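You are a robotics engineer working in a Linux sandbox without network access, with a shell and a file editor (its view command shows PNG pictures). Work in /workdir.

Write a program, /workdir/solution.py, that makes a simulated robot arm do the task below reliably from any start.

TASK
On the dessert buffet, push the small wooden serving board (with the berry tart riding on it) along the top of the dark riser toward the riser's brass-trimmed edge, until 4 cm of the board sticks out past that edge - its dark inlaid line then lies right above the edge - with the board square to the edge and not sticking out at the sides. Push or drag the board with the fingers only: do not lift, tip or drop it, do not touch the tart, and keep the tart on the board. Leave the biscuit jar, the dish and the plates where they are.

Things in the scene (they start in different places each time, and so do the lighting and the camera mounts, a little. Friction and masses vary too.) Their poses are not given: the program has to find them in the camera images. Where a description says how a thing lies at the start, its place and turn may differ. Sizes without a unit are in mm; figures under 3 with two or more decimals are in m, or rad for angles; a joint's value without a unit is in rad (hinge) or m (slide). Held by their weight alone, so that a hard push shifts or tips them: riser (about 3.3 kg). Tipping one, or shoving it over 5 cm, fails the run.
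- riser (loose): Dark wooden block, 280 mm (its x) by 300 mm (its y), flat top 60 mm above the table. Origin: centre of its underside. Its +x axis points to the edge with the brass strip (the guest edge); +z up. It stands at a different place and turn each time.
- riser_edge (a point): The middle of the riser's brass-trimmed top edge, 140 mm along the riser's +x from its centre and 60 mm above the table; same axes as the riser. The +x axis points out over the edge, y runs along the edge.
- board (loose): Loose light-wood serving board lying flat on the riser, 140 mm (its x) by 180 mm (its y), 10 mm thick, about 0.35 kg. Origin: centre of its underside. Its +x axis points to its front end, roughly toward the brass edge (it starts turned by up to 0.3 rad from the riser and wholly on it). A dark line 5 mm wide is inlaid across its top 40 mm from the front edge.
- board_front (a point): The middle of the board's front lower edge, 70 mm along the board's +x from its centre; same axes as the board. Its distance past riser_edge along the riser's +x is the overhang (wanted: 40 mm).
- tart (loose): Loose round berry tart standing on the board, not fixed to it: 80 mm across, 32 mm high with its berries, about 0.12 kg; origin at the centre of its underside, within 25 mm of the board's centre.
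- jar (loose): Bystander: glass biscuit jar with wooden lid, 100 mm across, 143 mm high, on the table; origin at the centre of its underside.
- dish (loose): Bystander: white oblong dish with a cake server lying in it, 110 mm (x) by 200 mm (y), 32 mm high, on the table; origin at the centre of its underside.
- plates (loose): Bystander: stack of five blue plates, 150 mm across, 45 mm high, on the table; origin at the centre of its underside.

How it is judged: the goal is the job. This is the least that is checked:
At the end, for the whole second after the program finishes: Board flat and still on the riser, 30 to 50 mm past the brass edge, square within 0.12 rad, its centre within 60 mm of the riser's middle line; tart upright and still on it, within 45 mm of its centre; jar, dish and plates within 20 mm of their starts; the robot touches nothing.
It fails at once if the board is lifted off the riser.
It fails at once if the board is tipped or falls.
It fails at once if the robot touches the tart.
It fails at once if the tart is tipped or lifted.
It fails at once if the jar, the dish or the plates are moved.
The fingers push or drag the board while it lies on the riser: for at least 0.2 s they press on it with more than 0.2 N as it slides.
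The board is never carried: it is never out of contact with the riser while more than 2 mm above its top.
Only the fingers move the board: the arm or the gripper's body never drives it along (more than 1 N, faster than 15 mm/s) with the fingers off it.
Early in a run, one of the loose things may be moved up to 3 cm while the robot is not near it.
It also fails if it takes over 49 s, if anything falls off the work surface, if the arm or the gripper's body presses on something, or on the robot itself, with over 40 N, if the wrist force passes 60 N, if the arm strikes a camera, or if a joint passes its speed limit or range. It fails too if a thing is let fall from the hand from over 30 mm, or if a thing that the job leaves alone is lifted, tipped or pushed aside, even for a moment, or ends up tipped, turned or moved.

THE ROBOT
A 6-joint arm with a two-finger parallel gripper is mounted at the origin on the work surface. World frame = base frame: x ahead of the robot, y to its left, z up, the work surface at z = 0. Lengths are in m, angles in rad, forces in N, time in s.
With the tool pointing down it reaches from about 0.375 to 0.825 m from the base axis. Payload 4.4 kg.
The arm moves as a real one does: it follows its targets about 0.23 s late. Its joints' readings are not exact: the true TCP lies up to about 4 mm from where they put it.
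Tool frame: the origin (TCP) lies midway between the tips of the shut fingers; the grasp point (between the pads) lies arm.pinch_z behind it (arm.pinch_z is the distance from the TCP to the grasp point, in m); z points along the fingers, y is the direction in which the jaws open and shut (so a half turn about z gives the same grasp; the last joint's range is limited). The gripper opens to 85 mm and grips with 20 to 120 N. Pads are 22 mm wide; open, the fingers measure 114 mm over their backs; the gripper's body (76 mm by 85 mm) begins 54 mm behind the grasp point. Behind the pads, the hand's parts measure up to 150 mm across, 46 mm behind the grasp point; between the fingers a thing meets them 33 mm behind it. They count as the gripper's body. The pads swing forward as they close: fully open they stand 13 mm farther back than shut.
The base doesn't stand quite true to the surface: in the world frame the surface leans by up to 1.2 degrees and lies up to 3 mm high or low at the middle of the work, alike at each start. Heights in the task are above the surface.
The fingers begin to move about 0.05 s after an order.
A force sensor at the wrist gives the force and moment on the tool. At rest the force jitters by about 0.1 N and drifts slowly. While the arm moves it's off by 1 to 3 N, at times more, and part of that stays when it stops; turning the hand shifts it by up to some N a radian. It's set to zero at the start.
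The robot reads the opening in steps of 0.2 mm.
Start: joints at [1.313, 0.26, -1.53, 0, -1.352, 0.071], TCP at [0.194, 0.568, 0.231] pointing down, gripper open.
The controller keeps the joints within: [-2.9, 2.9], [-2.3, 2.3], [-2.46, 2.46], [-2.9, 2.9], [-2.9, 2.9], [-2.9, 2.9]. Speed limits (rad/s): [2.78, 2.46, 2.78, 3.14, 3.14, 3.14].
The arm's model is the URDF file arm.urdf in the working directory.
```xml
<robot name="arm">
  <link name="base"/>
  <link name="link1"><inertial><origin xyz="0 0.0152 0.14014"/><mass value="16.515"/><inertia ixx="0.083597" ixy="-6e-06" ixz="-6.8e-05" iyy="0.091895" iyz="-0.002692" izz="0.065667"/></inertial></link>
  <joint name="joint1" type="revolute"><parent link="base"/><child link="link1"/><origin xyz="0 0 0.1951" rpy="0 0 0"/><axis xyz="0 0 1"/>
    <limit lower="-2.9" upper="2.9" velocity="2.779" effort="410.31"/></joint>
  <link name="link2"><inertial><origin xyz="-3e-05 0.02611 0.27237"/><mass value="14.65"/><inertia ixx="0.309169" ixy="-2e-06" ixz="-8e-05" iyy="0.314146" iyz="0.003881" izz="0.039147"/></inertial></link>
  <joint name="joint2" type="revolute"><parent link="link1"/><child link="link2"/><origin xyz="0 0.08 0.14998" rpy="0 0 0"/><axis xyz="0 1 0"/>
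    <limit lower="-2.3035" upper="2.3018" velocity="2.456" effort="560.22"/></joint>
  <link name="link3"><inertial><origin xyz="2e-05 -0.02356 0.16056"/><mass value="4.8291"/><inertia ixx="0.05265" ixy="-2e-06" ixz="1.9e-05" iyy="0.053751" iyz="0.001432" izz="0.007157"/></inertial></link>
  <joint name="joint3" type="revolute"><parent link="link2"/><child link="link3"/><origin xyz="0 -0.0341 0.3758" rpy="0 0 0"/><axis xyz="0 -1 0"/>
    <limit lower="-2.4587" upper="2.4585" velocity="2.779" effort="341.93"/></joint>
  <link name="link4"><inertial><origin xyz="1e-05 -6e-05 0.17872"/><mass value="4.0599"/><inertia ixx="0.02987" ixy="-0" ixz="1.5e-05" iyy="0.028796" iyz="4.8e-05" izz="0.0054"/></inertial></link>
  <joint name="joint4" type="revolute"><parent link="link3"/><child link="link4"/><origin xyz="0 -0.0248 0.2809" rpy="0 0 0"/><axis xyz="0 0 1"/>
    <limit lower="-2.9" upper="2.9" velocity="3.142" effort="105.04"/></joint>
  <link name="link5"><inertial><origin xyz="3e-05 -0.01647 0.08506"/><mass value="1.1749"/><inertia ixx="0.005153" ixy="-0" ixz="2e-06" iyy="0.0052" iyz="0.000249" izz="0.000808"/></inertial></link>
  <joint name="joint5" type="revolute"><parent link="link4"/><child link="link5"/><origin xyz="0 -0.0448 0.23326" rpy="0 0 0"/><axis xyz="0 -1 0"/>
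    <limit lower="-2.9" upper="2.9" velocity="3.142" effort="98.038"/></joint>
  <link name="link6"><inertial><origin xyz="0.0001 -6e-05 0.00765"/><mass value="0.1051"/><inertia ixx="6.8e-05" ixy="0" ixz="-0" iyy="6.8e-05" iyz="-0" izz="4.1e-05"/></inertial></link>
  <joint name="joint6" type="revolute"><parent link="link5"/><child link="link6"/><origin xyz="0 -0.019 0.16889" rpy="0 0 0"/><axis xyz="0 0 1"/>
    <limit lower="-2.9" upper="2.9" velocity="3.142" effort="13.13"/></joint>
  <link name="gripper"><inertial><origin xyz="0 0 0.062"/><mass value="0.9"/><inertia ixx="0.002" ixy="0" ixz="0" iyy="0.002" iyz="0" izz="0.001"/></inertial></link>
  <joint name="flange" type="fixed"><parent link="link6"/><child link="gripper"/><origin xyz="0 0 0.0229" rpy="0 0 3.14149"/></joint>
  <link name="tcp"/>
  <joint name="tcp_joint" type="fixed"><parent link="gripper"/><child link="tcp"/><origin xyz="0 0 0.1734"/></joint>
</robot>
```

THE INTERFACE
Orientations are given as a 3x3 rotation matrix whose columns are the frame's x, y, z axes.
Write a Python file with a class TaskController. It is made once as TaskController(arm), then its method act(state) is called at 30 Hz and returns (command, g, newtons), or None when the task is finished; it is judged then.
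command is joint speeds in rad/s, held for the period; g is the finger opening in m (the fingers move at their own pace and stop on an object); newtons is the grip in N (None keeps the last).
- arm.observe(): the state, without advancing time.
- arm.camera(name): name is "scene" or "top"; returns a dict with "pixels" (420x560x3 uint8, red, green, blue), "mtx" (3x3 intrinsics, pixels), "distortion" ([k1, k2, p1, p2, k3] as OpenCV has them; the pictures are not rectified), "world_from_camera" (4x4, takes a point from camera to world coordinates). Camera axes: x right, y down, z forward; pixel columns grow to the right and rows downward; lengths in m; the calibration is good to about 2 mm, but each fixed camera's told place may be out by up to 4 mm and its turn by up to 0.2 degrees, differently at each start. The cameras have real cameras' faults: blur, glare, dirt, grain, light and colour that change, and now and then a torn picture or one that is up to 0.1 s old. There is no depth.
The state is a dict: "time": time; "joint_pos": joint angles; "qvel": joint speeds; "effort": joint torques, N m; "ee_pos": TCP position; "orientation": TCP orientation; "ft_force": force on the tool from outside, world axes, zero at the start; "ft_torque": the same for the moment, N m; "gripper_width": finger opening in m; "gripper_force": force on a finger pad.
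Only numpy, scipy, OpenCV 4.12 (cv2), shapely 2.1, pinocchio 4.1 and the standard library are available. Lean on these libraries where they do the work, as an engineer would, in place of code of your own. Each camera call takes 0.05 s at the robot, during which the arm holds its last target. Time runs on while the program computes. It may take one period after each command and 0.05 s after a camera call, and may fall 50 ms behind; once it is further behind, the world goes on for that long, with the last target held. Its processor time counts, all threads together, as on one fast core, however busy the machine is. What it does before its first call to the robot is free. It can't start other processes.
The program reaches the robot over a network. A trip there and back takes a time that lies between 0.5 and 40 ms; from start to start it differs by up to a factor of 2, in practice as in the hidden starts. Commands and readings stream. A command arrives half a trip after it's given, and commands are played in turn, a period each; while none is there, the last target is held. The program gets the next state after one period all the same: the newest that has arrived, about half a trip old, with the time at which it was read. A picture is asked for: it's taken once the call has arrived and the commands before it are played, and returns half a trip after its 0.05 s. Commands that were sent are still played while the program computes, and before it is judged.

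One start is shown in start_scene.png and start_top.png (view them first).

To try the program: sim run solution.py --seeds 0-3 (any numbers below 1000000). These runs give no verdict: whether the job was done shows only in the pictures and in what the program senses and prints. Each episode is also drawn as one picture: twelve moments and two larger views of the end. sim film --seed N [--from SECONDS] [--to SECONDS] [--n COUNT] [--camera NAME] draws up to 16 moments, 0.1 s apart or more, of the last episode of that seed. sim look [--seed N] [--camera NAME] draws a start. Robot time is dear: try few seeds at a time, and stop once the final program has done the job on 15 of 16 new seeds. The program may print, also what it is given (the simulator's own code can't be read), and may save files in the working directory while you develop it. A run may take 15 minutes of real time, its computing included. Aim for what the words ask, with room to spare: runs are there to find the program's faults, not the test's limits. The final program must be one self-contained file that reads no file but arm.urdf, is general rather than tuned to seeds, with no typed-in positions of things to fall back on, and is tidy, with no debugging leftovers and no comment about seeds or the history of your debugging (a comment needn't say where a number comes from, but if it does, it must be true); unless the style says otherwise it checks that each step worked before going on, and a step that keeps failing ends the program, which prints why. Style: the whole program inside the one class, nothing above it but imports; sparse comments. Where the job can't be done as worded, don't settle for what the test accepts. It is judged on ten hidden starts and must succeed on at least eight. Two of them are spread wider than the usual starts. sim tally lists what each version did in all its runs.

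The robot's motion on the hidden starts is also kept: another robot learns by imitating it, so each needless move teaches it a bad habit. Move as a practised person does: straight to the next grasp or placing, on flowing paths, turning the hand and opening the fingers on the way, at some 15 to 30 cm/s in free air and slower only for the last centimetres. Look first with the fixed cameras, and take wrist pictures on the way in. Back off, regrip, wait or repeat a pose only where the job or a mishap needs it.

View /workdir/start_scene.png

View /workdir/start_top.png

```bash
cd /workdir; ls -la; sim --help; cat arm.urdf | head -5; nproc; python -V; python -c "import matplotlib"
```

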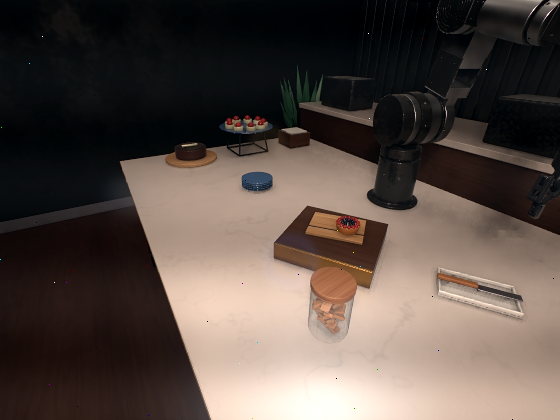

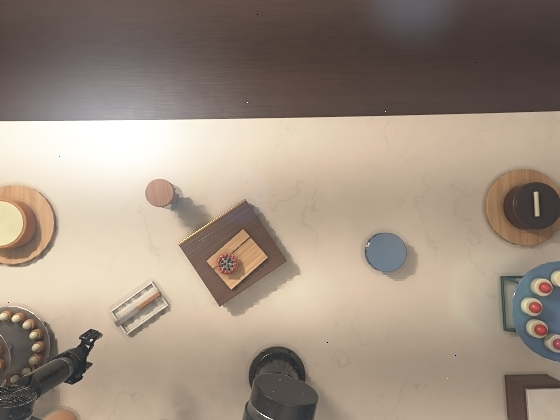

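```text
total 452
drwxr-xr-x  3 agent agent   4096 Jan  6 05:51 .
drwxr-xr-x 23 root  root    4096 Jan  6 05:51 ..
-rw-r--r--  1 agent agent   3039 Jan  1  1970 arm.urdf
drwxr-xr-x  2 agent agent   4096 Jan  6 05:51 pics
-rw-r--r--  1 agent agent 224795 Jan  1  1970 start_scene.png
-rw-r--r--  1 agent agent 219332 Jan  1  1970 start_top.png
usage: sim [-h] {run,look,film,tally} ...

positional arguments:
  {run,look,film,tally}

options:
  -h, --help            show this help message and exit
<robot name="arm">
  <link name="base"/>
  <link name="link1"><inertial><origin xyz="0 0.0152 0.14014"/><mass value="16.515"/><inertia ixx="0.083597" ixy="-6e-06" ixz="-6.8e-05" iyy="0.091895" iyz="-0.002692" izz="0.065667"/></inertial></link>
  <joint name="joint1" type="revolute"><parent link="base"/><child link="link1"/><origin xyz="0 0 0.1951" rpy="0 0 0"/><axis xyz="0 0 1"/>
    <limit lower="-2.9" upper="2.9" velocity="2.779" effort="410.31"/></joint>
4
Python 3.13.15
Traceback (most recent call last):
  File "<string>", line 1, in <module>
    import matplotlib
ModuleNotFoundError: No module named 'matplotlib'
```

```bash
cd /workdir; sim run --help; sim look --help; sim film --help; sim tally; ls pics; sim look --seed 1; ls pics
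```

```text
usage: sim run [-h] [--seeds SEEDS] [--film] program

positional arguments:
  program

options:
  -h, --help     show this help message and exit
  --seeds SEEDS
  --film
usage: sim look [-h] [--seed SEED] [--camera CAMERA]

options:
  -h, --help       show this help message and exit
  --seed SEED
  --camera CAMERA
usage: sim film [-h] [--seed SEED] [--from START] [--to STOP] [--n N]
                [--camera CAMERA]

options:
  -h, --help       show this help message and exit
  --seed SEED
  --from START
  --to STOP
  --n N
  --camera CAMERA
no runs yet
picture: /workdir/pics/look_1.png
look_1.png
```

```bash
cd /workdir; mkdir -p data; cat > cap.py <<'E'
import pickle, time, os, numpy as np
class TaskController:
    def __init__(s, arm):
        s.arm=arm
    def act(s, st):
        a=s.arm
        d={'st':st,'pinch':a.pinch_z,'top':[],'scene':[]}
        for i in range(4):
            for n in ('top','scene'):
                d[n].append(a.camera(n))
        k=len(os.listdir('data'))
        pickle.dump(d,open(f'data/cap{k}.pkl','wb'))
        print(k,a.observe(), a.pinch_z)
        for n in ('top','scene'): print({k:v for k,v in d[n][0].items() if k!='pixels'})
        return None
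E
sim run cap.py --seeds 0-0; sim run cap.py --seeds 1-7 | grep -v '^ ' | cut -c1-150; ls data pics
```

View /workdir/pics/look_1.png

```text
seed 0: ran (1.71 s)
  peaks (forces smoothed over 0.04 s; joint_speed as a share of its limit): {'wrist_N': 0.02, 'joint_speed': 0.0}
  printed:
    0 {'time': 0.4083, 'joint_pos': array([ 1.31321160e+00,  2.60513717e-01, -1.53042837e+00,  7.04272542e-05,
           -1.35170131e+00,  7.12601439e-02]), 'qvel': array([-0.00159662,  0.00165922, -0.00011905, -0.0005645 ,  0.00154016,
            0.00082424]), 'effort': array([ 8.25656744e-02, -5.62372938e+01,  3.59511217e+01, -1.31856150e+00,
           -1.57179068e-01,  4.07114553e-02]), 'ee_pos': array([0.19364663, 0.56755797, 0.23072741]), 'orientation': array([[ 3.22869712e-01,  9.46443362e-01, -3.34149744e-04],
           [ 9.46442835e-01, -3.22869885e-01, -9.98571654e-04],
           [-1.05297840e-03,  6.15491142e-06, -9.99999446e-01]]), 'ft_force': array([-0.10502328, -0.04745955,  0.01824472]), 'ft_torque': array([ 0.00795297,  0.00428758, -0.00320897]), 'gripper_force': 0.0, 'gripper_width': 0.085332} 0.0187
    {'mtx': array([[354.9   ,   0.    , 281.5125],
           [  0.    , 354.9   , 221.6625],
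           [  0.    ,   0.    ,   1.    ]]), 'distortion': array([0.028, 0.   , 0.   , 0.   , 0.   ]), 'world_from_camera': array([[-0.00594249, -0.99768346,  0.06776718,  0.50133863],
           [-0.99994627,  0.00535297, -0.00887738, -0.01510054],
           [ 0.00849406, -0.0678163 , -0.99766167,  1.36530457],
           [ 0.        ,  0.        ,  0.        ,  1.        ]])}
    {'mtx': array([[290.65555556,   0.        , 279.5       ],
           [  0.        , 290.65555556, 209.5       ],
           [  0.        ,   0.        ,   1.        ]]), 'distortion': array([ 0.001 , -0.0002,  0.    ,  0.    ,  0.    ]), 'world_from_camera': array([[-0.86199239,  0.26761382, -0.43052521,  1.02439114],
           [ 0.5069161 ,  0.45887494, -0.72970533,  0.74827245],
           [ 0.002278  , -0.8472406 , -0.53120446,  0.61296453],
           [ 0.        ,  0.        ,  0.        ,  1.        ]])}
1 run
seed 1: ran (1.71 s)
seed 2: ran (1.71 s)
seed 3: ran (1.71 s)
seed 4: ran (1.71 s)
seed 5: ran (1.7 s)
seed 6: ran (1.7 s)
seed 7: ran (1.71 s)
7 run
data:
cap0.pkl
cap1.pkl
cap2.pkl
cap3.pkl
cap4.pkl
cap5.pkl
cap6.pkl
cap7.pkl

pics:
look_1.png
```

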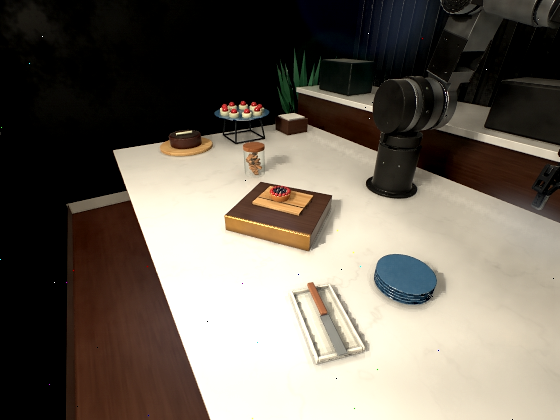

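```bash
cd /workdir; cat > view.py <<'E'
import pickle, numpy as np, cv2, sys
def proj(c,P):
    T=np.linalg.inv(c['world_from_camera']); p=P@T[:3,:3].T+T[:3,3]
    x=p[...,:2]/p[...,2:]; r=(x*x).sum(-1,keepdims=True); k=c['distortion']
    x=x*(1+k[0]*r+k[1]*r*r+k[4]*r**3)
    return x*np.diag(c['mtx'])[:2]+c['mtx'][:2,2]
if __name__=='__main__':
  ks=list(map(int,sys.argv[1:]))
  D=[pickle.load(open(f'data/cap{k}.pkl','rb')) for k in ks]
  for n in ('top','scene'):
    ims=[d[n][0]['pixels'][...,::-1] for d in D]
    cv2.imwrite(f'pics/all_{n}.png',np.vstack([np.hstack(ims[i:i+2]) for i in range(0,len(ims),2)]))
  X,Y=np.meshgrid(np.arange(.9,.25,-.0015),np.arange(.35,-.35,-.0015),indexing='ij')
  P=np.stack([X,Y,X*0+.06],-1)
  ims=[]
  for d in D:
    for n in ('top','scene'):
        c=d[n][0]; uv=proj(c,P).astype('f4')
        ims.append(cv2.remap(c['pixels'][...,::-1].copy(),uv[...,0],uv[...,1],cv2.INTER_CUBIC))
  cv2.imwrite('pics/rect.png',np.vstack([np.hstack(ims[i:i+4]) for i in range(0,len(ims),4)]))
E
python view.py 0 1 2 3 4 5 6 7
```

View /workdir/pics/all_top.png

View /workdir/pics/all_scene.png

View /workdir/pics/rect.png

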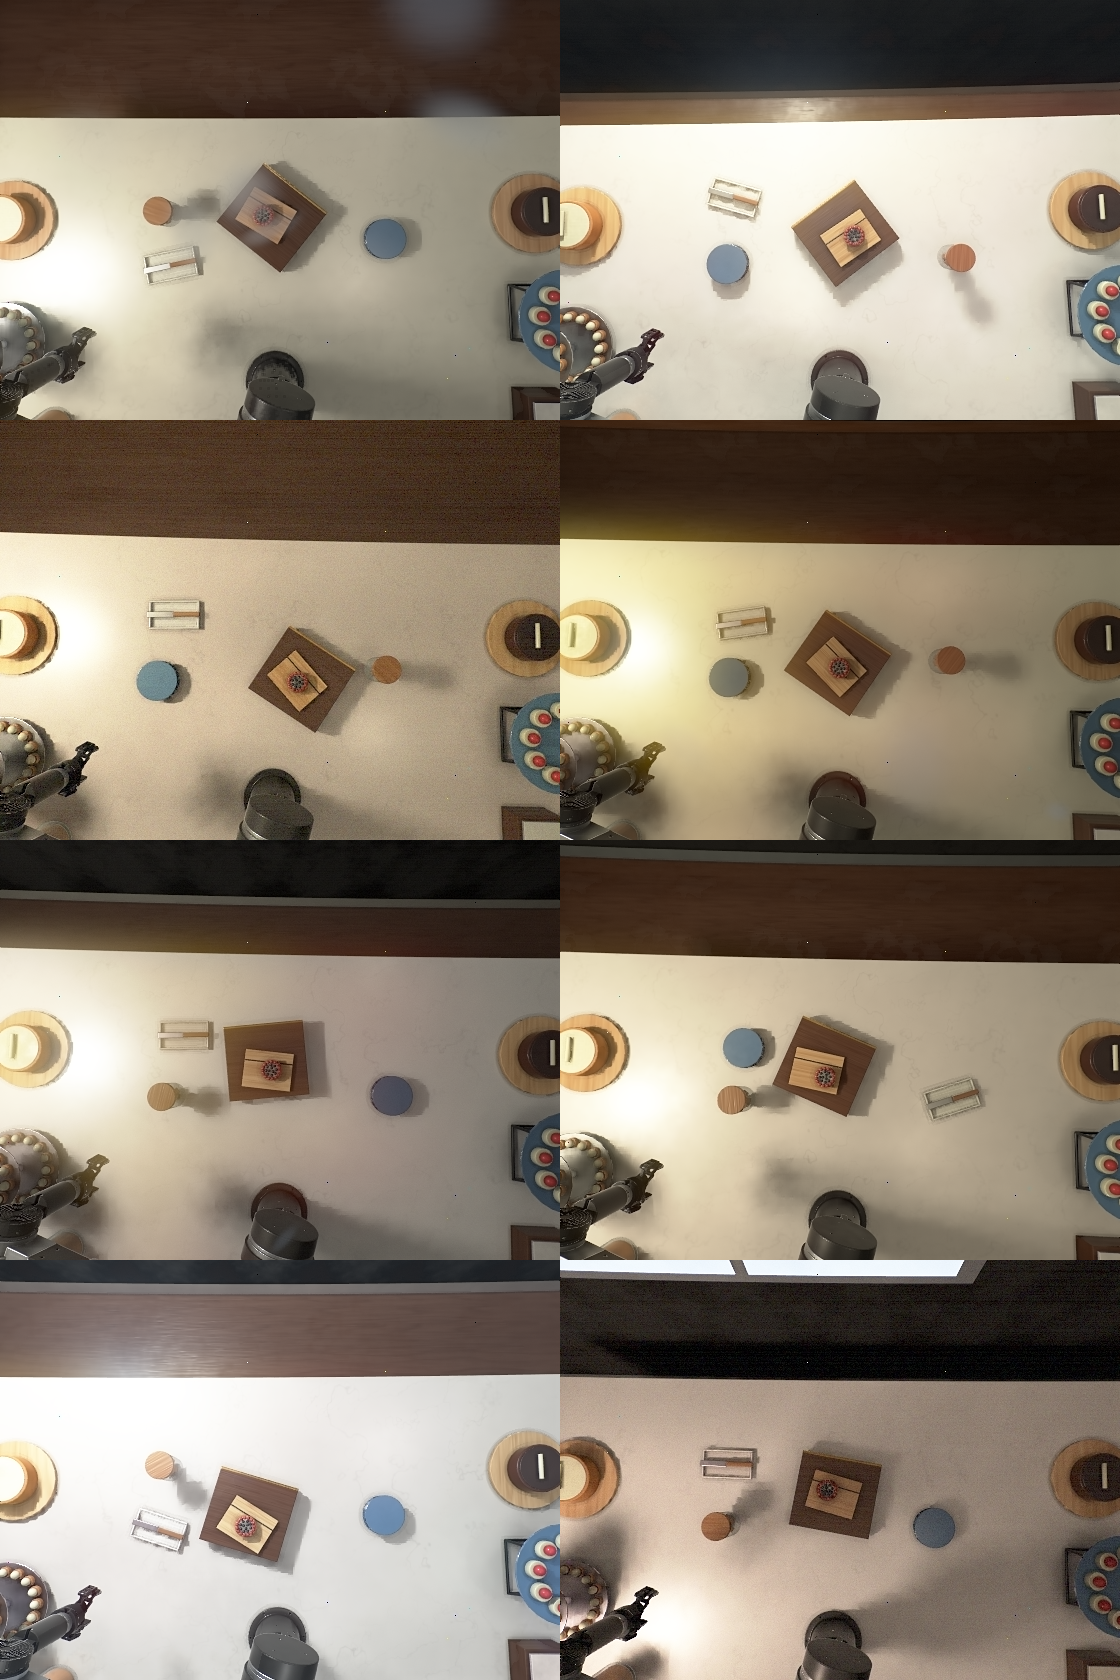

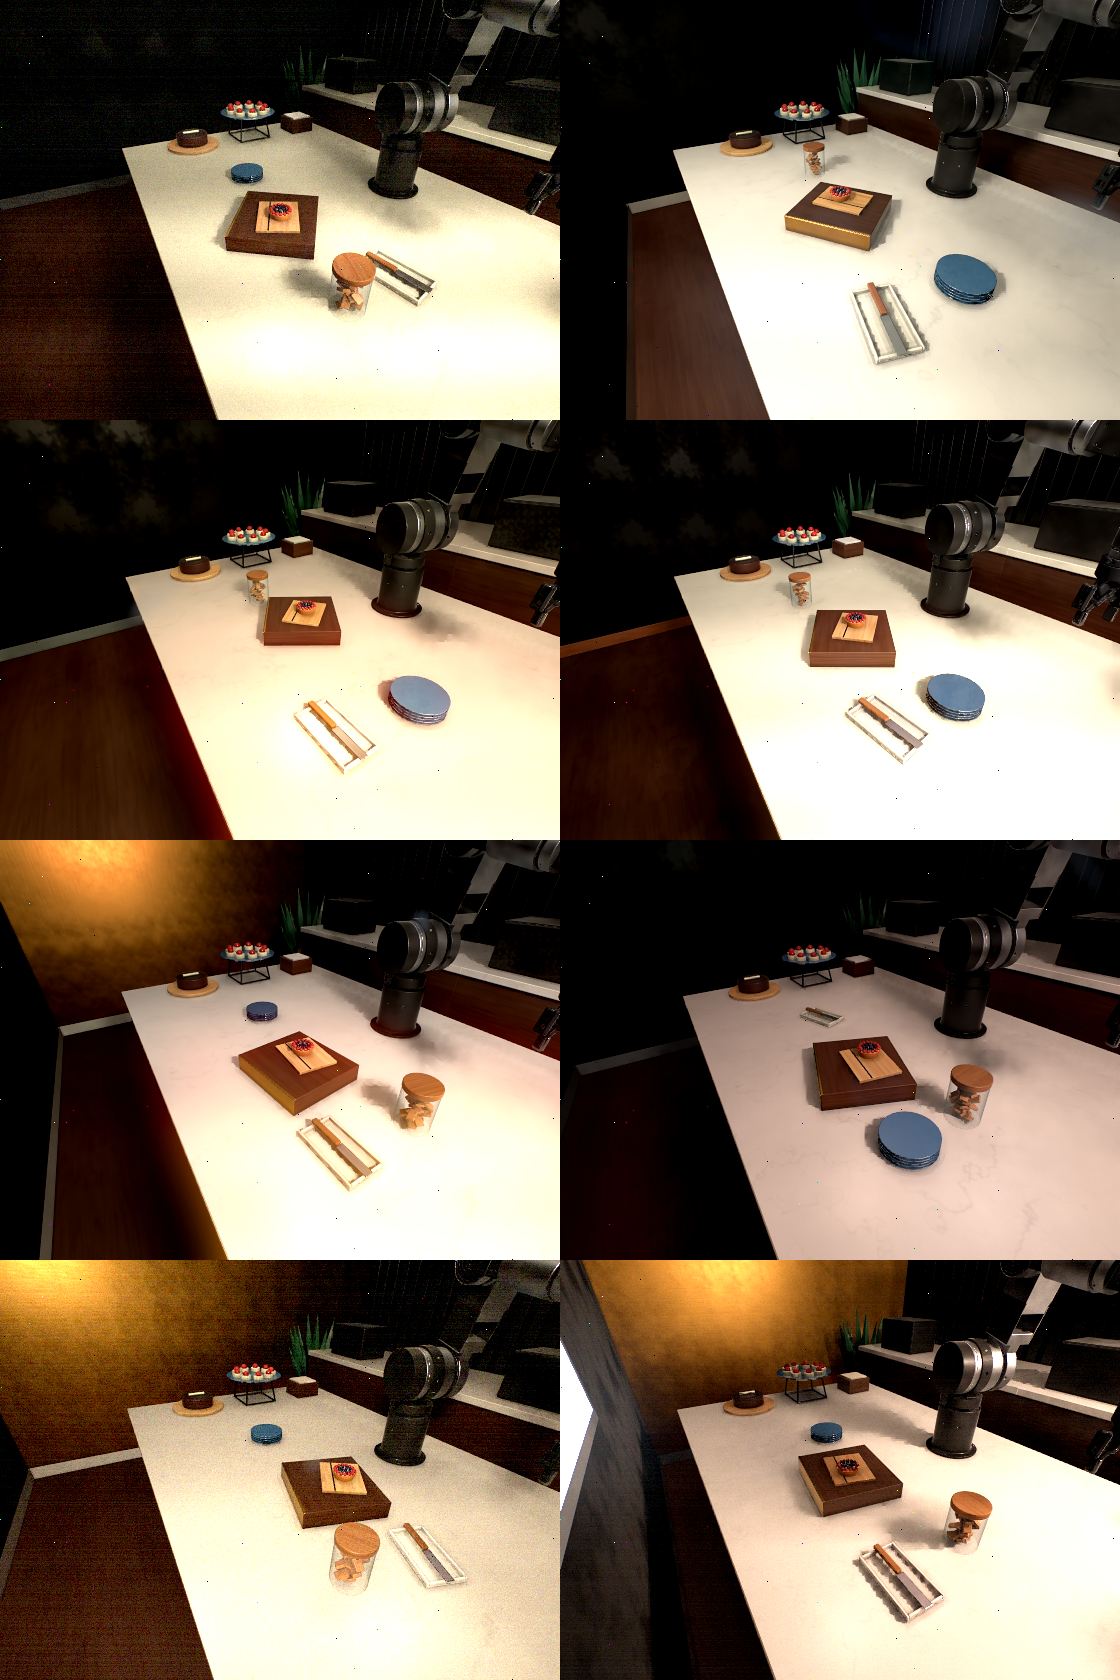

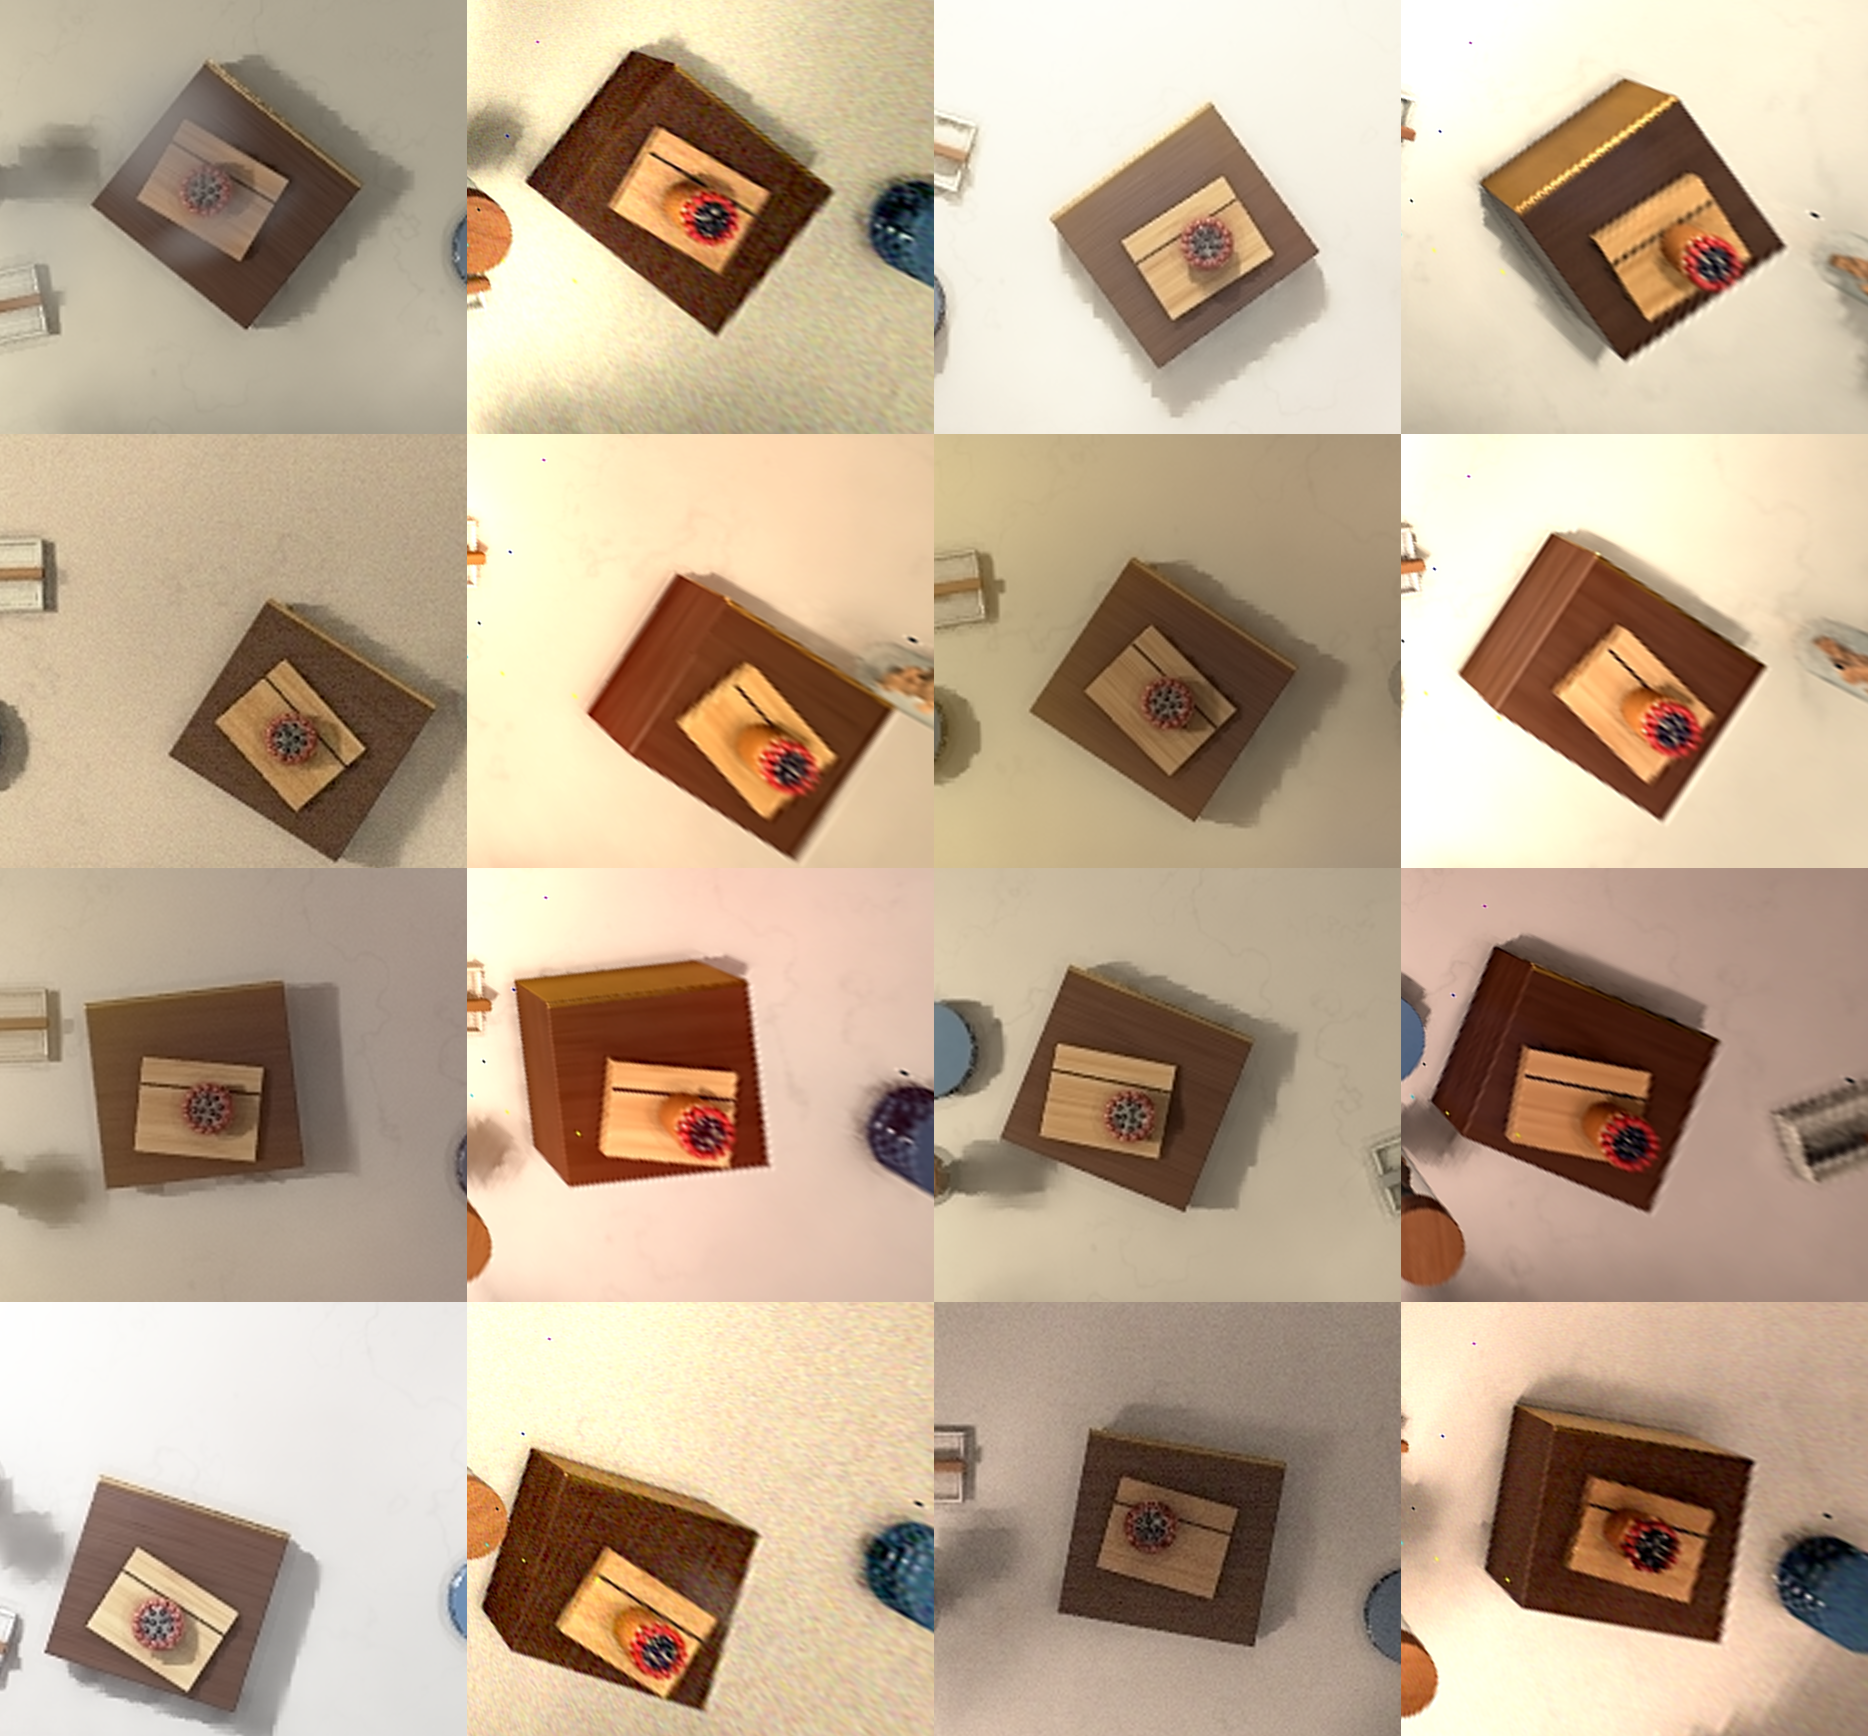

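```bash
cd /workdir; cat > proto.py <<'E'
import pickle, numpy as np, cv2, sys, time
from view import proj
def rot(a): return np.array([[np.cos(a),-np.sin(a)],[np.sin(a),np.cos(a)]])
def samp(c,img,xy,z):
    P=np.concatenate([xy,np.broadcast_to(z,xy.shape[:-1])[...,None]],-1)
    uv=proj(c,P).astype('f4'); return cv2.remap(img,uv[...,0],uv[...,1],cv2.INTER_LINEAR,borderMode=cv2.BORDER_REPLICATE)
def grid(pose,hx,hy,res):
    g=np.stack(np.meshgrid(np.arange(-hx,hx+res/2,res),np.arange(-hy,hy+res/2,res),indexing='ij'),-1)
    return g@rot(pose[2]).T+pose[:2]
from scipy.optimize import minimize
prof=[];ims=[]
for k in range(8):
    d=pickle.load(open(f'data/cap{k}.pkl','rb')); c=d['top'][0]
    img=c['pixels'].astype('f4'); L=np.log(img.mean(-1)+10)
    G=grid(np.array([.55,0,0]),.45,.6,.006); p=samp(c,L,G,.06)
    best=(-9,)
    for a in np.arange(-np.pi/2,np.pi/2,.08):
        u=np.abs(grid(np.array([0,0,-a]),.228,.228,.006)); e=np.maximum(u[...,0]-.14,u[...,1]-.15)
        K=((e>0)&(e<.02))*1.-((e<0)&(e>-.02)); K-=K[K!=0].mean()*(K!=0); K/=abs(K).sum()/2
        r=cv2.filter2D(p,-1,K.astype('f4')); i=np.unravel_index(r.argmax(),r.shape)
        if r[i]>best[0]: best=(r[i],np.r_[G[i],a])
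    pose=best[1]
    def f(p):
        t=np.linspace(-.12,.12,40); s=0
        for n,h in (((-1,0),.14),((0,1),.15),((0,-1),.15)):
            n=np.array(n); q=n*h+t[:,None]*n[::-1]
            q=np.stack([q+n*.003,q-n*.003])@rot(p[2]).T+p[:2]; v=samp(c,L,q,.06); s+=(v[0]-v[1]).mean()
        return -s
    if abs(pose[2])>1: pose[2]-=np.sign(pose[2])*np.pi/2
    pose=minimize(f,pose,method='Nelder-Mead',options=dict(initial_simplex=pose+np.vstack([np.zeros(3),np.diag([.005,.005,.03])]))).x
    print(k,best[0],pose)
    im=samp(c,img,grid(pose,.17,.17,.001),.06); ims.append(im[::-1,::-1,::-1])
    print(' front',im[296:320:2,60:280].mean(1).mean(-1).round()); print(' R-B  ',(im[296:320:2,60:280,0]-im[296:320:2,60:280,2]).mean(1).round())
    print(' rear ',im[44:20:-2,60:280].mean(1).mean(-1).round());print(' side ',im[60:280,306:330:2].mean(0).mean(-1).round())
cv2.imwrite('pics/r.png',np.vstack([np.hstack(ims[:4]),np.hstack(ims[4:])]))
E
python proto.py
```

View /workdir/pics/r.png

```text
0 0.44285834 [ 0.60824718  0.00968214 -0.67790336]
 front [ 58.  57.  66.  96. 119. 110.  96.  92.  95.  97.  99. 100.]
 R-B   [39. 43. 47. 50. 52. 51. 49. 45. 40. 34. 30. 26.]
 rear  [ 73.  73.  73.  73.  72.  71.  79. 112. 149. 164. 165. 165.]
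 side  [114. 114. 115. 114. 114. 114. 117. 130. 145. 151. 151. 151.]
1 0.47280225 [ 0.54765273 -0.02494053  0.63849441]
 front [124. 122. 123. 133. 158. 188. 208. 217. 225. 233. 237. 238.]
 R-B   [59. 64. 68. 71. 73. 72. 68. 62. 54. 46. 39. 32.]
 rear  [ 93.  94.  93.  92.  92.  90.  96. 120. 141. 148. 148. 148.]
 side  [109. 109. 109. 109. 108. 106. 114. 134. 152. 158. 160. 162.]
2 0.5426305 [ 0.4561424  -0.10361058 -0.57137007]
 front [ 59.  57.  59.  75. 102. 117. 111.  98.  93.  93.  96.  99.]
 R-B   [53. 56. 60. 64. 66. 67. 66. 62. 57. 52. 47. 42.]
 rear  [ 67.  68.  68.  67.  66.  64.  73. 109. 149. 164. 165. 165.]
 side  [ 67.  67.  66.  65.  64.  63.  74. 104. 138. 153. 154. 153.]
3 0.46896777 [ 0.51754707  0.00598494 -0.59076039]
 front [54. 54. 57. 70. 85. 87. 77. 71. 74. 78. 80. 82.]
 R-B   [53. 55. 57. 59. 60. 60. 58. 54. 51. 47. 44. 41.]
 rear  [ 74.  74.  75.  75.  74.  73.  81. 112. 143. 153. 154. 154.]
 side  [ 69.  69.  69.  69.  68.  68.  78. 106. 134. 144. 145. 145.]
4 0.51984286 [0.57441674 0.05846225 0.11264854]
 front [ 71.  71.  71.  75.  86.  95.  93. 100. 127. 149. 154. 154.]
 R-B   [60. 62. 63. 64. 64. 62. 59. 55. 50. 45. 41. 37.]
 rear  [ 65.  66.  67.  68.  68.  68.  72.  86. 101. 107. 109. 110.]
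 side  [ 78.  78.  78.  78.  78.  79.  91. 119. 149. 163. 164. 163.]
5 0.56346047 [ 0.56999312  0.06034014 -0.3818979 ]
 front [62. 60. 62. 74. 90. 93. 85. 82. 88. 94. 96. 99.]
 R-B   [54. 56. 57. 58. 58. 57. 54. 50. 45. 41. 37. 34.]
 rear  [ 68.  69.  69.  68.  66.  63.  71. 103. 138. 150. 150. 152.]
 side  [ 70.  70.  70.  70.  68.  68.  82. 124. 163. 175. 175. 177.]
6 0.4832634 [ 0.46209979  0.09936358 -0.30677076]
 front [ 99. 100. 102. 113. 137. 149. 141. 152. 193. 221. 227. 227.]
 R-B   [44. 47. 50. 52. 52. 51. 47. 42. 35. 28. 22. 17.]
 rear  [100.  97.  94.  93.  93.  90.  91. 103. 116. 120. 123. 125.]
 side  [108. 108. 108. 108. 107. 107. 120. 161. 205. 221. 222. 221.]
7 0.6515633 [ 0.54689528 -0.0066189  -0.17286052]
 front [44. 44. 48. 62. 76. 78. 74. 75. 83. 90. 92. 93.]
 R-B   [40. 43. 46. 48. 50. 50. 48. 45. 41. 37. 33. 30.]
 rear  [ 54.  56.  56.  55.  53.  52.  61.  95. 133. 149. 150. 149.]
 side  [ 52.  52.  53.  52.  50.  48.  59.  91. 123. 134. 134. 134.]
[ WARN:0@2.907] global loadsave.cpp:1063 imwrite_ Unsupported depth image for selected encoder is fallbacked to CV_8U.
```

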